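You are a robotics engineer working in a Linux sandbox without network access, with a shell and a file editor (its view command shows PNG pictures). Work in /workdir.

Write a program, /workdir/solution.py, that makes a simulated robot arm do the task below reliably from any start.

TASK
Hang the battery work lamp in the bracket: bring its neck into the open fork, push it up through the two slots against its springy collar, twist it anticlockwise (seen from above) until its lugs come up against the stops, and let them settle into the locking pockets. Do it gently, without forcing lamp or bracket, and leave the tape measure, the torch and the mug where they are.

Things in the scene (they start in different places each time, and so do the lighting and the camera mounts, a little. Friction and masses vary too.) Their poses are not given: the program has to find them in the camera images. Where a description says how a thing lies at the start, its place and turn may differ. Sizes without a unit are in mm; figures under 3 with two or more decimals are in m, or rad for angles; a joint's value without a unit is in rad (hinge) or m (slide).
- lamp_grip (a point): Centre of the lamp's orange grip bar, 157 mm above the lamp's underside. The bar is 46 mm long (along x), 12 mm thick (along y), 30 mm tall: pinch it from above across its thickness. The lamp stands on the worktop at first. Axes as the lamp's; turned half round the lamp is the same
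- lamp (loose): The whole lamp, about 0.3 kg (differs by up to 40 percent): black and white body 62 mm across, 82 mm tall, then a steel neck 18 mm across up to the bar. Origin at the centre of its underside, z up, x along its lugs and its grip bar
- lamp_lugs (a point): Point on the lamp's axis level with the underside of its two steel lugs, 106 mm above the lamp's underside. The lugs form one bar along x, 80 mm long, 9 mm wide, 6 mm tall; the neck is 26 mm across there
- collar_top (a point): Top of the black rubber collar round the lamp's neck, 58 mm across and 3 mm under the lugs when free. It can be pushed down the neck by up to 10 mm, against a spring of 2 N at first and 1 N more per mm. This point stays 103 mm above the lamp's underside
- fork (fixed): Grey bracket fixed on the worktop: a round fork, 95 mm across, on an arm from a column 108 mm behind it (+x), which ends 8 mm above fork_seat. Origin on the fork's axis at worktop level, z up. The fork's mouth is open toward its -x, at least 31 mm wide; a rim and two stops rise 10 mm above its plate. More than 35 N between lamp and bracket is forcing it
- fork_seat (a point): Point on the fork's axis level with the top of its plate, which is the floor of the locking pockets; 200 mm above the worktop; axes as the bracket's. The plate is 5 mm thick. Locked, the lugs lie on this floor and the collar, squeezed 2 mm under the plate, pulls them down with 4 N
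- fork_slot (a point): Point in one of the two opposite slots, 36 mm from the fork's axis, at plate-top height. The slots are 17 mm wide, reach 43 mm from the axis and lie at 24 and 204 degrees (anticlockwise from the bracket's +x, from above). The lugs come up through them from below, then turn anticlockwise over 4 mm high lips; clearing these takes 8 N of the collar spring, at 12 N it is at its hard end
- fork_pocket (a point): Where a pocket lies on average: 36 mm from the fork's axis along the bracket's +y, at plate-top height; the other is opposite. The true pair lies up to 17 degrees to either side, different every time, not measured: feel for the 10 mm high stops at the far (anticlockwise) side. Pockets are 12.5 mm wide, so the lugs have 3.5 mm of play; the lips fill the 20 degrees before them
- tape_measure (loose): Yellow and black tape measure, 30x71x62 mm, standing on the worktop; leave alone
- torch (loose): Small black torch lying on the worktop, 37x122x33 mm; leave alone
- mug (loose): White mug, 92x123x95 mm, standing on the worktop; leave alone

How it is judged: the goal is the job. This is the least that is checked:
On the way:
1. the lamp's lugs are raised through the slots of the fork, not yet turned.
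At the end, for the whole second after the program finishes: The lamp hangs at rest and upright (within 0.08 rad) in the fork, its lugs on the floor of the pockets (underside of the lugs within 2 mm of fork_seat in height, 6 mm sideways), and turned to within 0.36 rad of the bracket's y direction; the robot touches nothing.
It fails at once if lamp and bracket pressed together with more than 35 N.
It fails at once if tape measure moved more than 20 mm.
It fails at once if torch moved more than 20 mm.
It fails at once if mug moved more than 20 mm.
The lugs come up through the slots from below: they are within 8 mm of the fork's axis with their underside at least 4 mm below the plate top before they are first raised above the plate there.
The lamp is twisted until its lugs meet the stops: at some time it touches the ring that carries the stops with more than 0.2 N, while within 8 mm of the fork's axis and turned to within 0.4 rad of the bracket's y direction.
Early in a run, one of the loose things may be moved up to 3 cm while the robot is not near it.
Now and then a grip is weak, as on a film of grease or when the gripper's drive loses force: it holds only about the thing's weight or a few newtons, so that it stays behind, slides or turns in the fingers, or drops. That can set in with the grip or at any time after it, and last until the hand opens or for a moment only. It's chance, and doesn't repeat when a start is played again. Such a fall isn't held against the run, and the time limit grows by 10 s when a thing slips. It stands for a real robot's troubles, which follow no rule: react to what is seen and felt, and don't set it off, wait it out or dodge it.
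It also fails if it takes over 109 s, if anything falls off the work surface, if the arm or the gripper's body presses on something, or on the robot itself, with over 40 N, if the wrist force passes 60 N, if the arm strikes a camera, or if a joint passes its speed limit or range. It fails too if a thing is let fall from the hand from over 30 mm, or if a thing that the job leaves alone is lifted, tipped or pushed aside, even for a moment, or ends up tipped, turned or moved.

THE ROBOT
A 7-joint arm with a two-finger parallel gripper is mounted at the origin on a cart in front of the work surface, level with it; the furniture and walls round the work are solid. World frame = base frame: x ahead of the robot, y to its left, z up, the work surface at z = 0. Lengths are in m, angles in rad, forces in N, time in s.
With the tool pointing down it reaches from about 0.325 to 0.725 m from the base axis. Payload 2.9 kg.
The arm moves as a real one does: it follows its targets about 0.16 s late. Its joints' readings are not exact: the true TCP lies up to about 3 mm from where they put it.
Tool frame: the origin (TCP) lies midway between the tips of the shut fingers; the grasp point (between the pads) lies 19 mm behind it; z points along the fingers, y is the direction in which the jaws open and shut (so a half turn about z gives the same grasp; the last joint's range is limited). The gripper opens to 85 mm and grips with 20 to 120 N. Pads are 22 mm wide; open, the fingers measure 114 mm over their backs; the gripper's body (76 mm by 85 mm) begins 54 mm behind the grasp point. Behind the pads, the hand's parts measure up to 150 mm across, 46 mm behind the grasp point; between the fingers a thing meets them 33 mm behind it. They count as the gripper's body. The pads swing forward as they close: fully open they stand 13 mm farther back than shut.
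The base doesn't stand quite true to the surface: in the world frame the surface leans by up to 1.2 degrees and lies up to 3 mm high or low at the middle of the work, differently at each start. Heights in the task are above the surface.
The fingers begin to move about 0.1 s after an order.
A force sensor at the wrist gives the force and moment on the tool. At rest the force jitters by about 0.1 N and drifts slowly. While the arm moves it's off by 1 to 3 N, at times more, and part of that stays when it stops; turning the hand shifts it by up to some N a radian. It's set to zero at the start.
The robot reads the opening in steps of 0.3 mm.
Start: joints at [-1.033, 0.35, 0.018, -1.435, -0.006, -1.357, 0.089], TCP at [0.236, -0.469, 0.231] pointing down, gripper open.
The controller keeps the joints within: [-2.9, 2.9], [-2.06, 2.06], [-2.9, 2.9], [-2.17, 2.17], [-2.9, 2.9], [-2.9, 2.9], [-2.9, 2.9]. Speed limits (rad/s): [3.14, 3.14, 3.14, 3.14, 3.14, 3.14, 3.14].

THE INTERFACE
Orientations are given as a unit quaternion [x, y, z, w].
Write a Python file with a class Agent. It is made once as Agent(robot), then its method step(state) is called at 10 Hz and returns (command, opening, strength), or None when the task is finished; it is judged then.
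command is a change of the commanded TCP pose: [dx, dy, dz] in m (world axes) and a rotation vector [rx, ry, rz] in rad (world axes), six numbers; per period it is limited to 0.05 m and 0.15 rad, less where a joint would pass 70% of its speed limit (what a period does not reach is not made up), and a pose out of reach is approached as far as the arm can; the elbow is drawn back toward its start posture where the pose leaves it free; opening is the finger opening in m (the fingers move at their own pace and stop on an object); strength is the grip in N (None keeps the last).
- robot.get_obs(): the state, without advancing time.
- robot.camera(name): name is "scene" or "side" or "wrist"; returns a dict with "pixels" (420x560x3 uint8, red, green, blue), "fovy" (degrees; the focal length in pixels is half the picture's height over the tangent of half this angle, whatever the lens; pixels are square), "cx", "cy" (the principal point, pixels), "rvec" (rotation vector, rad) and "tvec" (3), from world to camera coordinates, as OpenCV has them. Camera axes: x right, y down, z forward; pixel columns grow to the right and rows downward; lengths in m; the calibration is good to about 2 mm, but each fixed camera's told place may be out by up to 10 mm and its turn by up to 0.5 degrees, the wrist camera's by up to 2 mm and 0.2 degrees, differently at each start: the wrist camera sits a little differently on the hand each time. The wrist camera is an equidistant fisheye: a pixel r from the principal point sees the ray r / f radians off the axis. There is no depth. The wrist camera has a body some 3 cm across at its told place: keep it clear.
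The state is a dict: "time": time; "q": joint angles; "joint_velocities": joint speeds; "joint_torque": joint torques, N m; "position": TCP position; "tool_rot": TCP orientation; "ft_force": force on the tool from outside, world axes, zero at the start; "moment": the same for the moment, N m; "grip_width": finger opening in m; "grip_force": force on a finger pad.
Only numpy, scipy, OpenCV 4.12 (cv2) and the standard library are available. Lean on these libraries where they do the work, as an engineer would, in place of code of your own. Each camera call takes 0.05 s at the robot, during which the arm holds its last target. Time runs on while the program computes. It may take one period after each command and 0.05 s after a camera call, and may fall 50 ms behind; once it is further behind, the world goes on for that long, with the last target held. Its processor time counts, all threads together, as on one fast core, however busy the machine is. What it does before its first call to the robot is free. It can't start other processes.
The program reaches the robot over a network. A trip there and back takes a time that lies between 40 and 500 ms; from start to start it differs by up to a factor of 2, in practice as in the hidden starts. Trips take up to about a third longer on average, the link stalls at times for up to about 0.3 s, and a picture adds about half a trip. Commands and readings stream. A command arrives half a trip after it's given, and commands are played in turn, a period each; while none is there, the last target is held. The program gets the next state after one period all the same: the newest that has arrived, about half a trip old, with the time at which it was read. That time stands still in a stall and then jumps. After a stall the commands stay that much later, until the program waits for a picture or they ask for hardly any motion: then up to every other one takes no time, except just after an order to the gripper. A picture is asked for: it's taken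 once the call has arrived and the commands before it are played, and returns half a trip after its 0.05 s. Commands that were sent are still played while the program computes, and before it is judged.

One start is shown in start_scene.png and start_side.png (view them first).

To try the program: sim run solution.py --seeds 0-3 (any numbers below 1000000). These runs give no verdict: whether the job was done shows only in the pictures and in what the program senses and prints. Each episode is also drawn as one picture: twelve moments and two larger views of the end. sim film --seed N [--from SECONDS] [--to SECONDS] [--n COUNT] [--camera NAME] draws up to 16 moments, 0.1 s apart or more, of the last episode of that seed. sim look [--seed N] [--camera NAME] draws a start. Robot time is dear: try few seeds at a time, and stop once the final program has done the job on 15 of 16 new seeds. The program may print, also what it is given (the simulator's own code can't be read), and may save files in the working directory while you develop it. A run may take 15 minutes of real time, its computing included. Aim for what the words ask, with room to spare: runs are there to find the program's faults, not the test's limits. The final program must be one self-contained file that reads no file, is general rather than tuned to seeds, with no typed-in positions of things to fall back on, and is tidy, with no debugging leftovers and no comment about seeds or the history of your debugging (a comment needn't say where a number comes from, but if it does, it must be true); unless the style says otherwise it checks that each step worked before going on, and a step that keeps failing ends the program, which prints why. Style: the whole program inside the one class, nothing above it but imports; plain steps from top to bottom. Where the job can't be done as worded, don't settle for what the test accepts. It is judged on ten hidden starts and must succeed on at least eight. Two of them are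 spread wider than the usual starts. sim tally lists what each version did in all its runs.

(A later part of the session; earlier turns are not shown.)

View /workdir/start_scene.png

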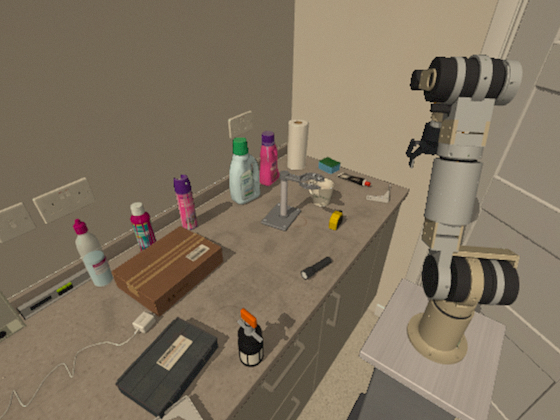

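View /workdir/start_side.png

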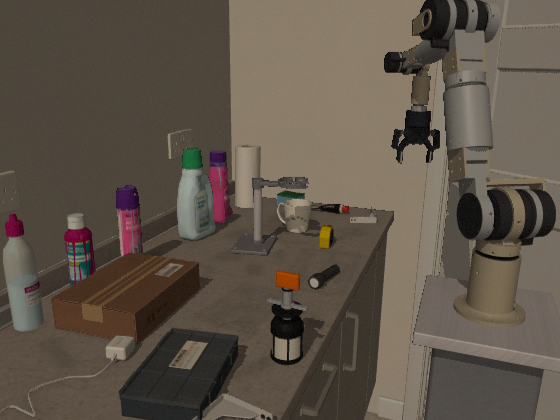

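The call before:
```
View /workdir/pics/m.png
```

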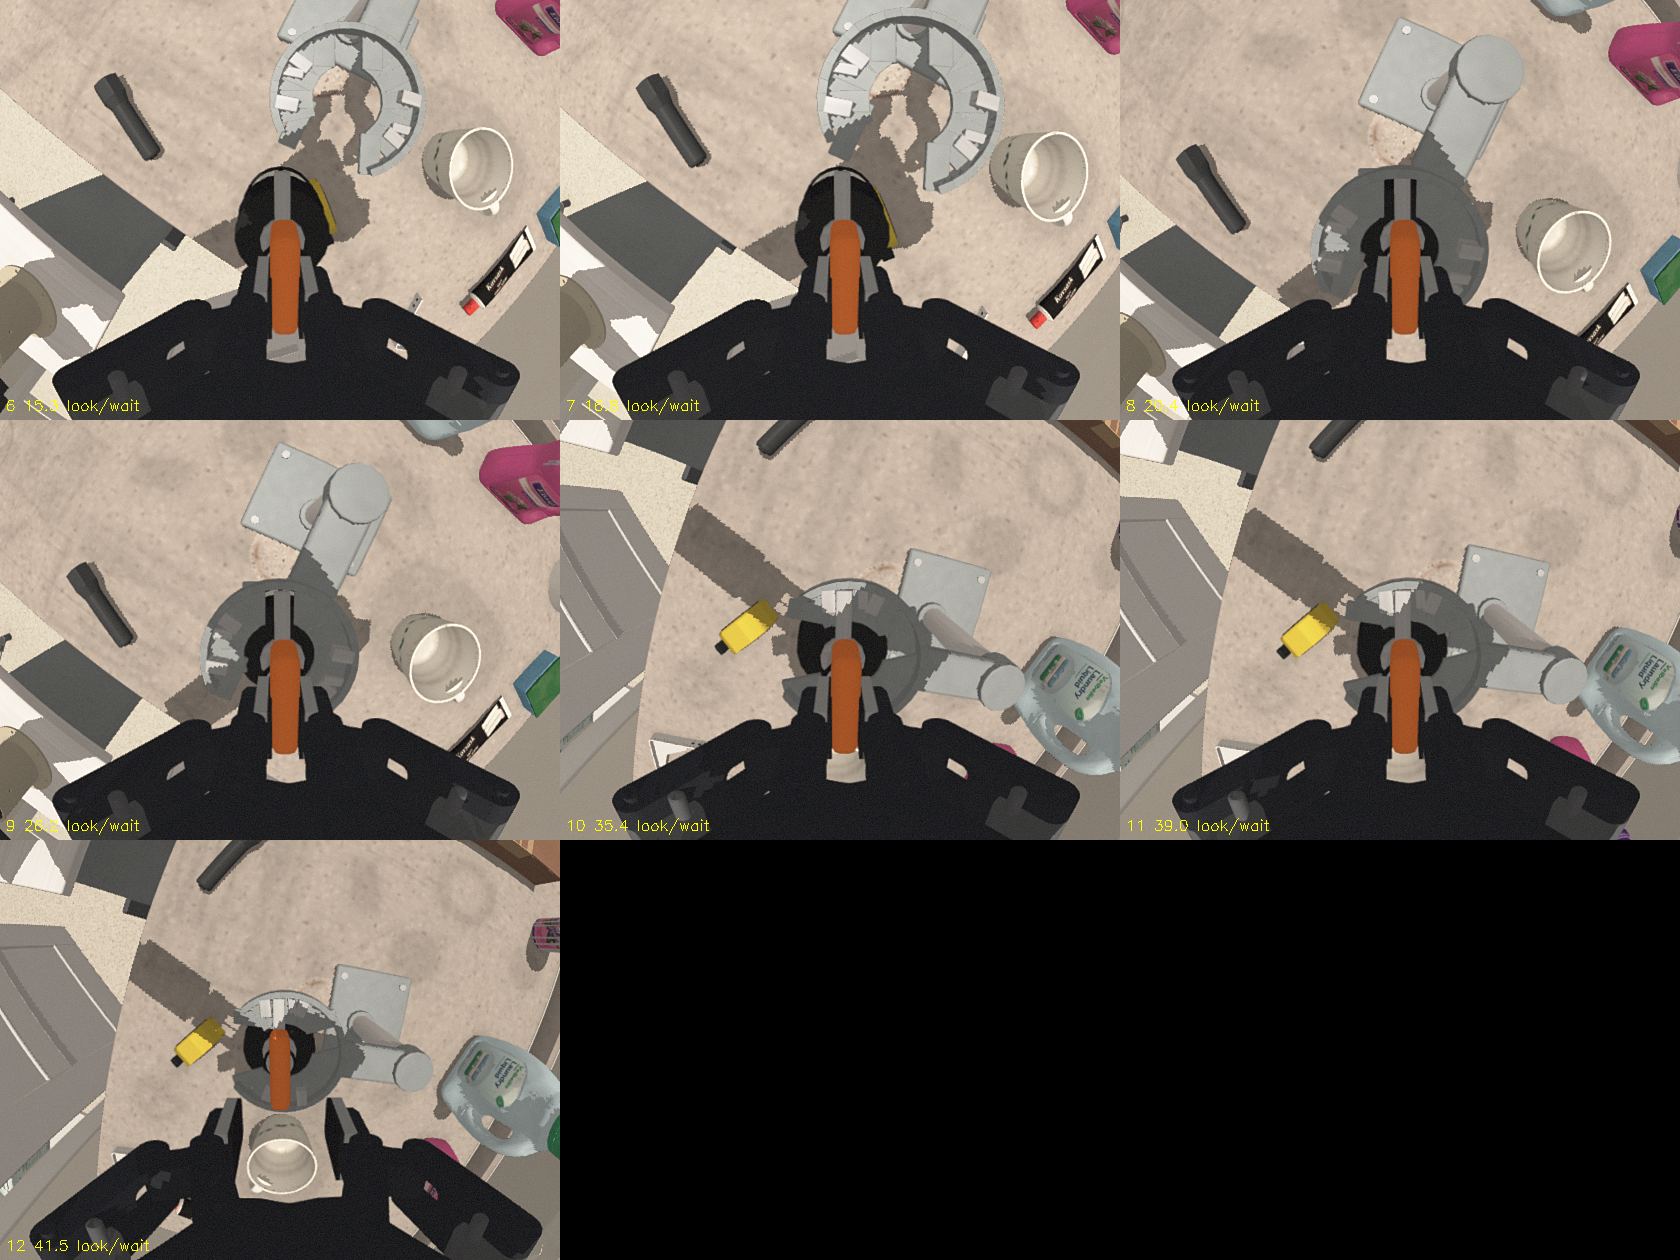

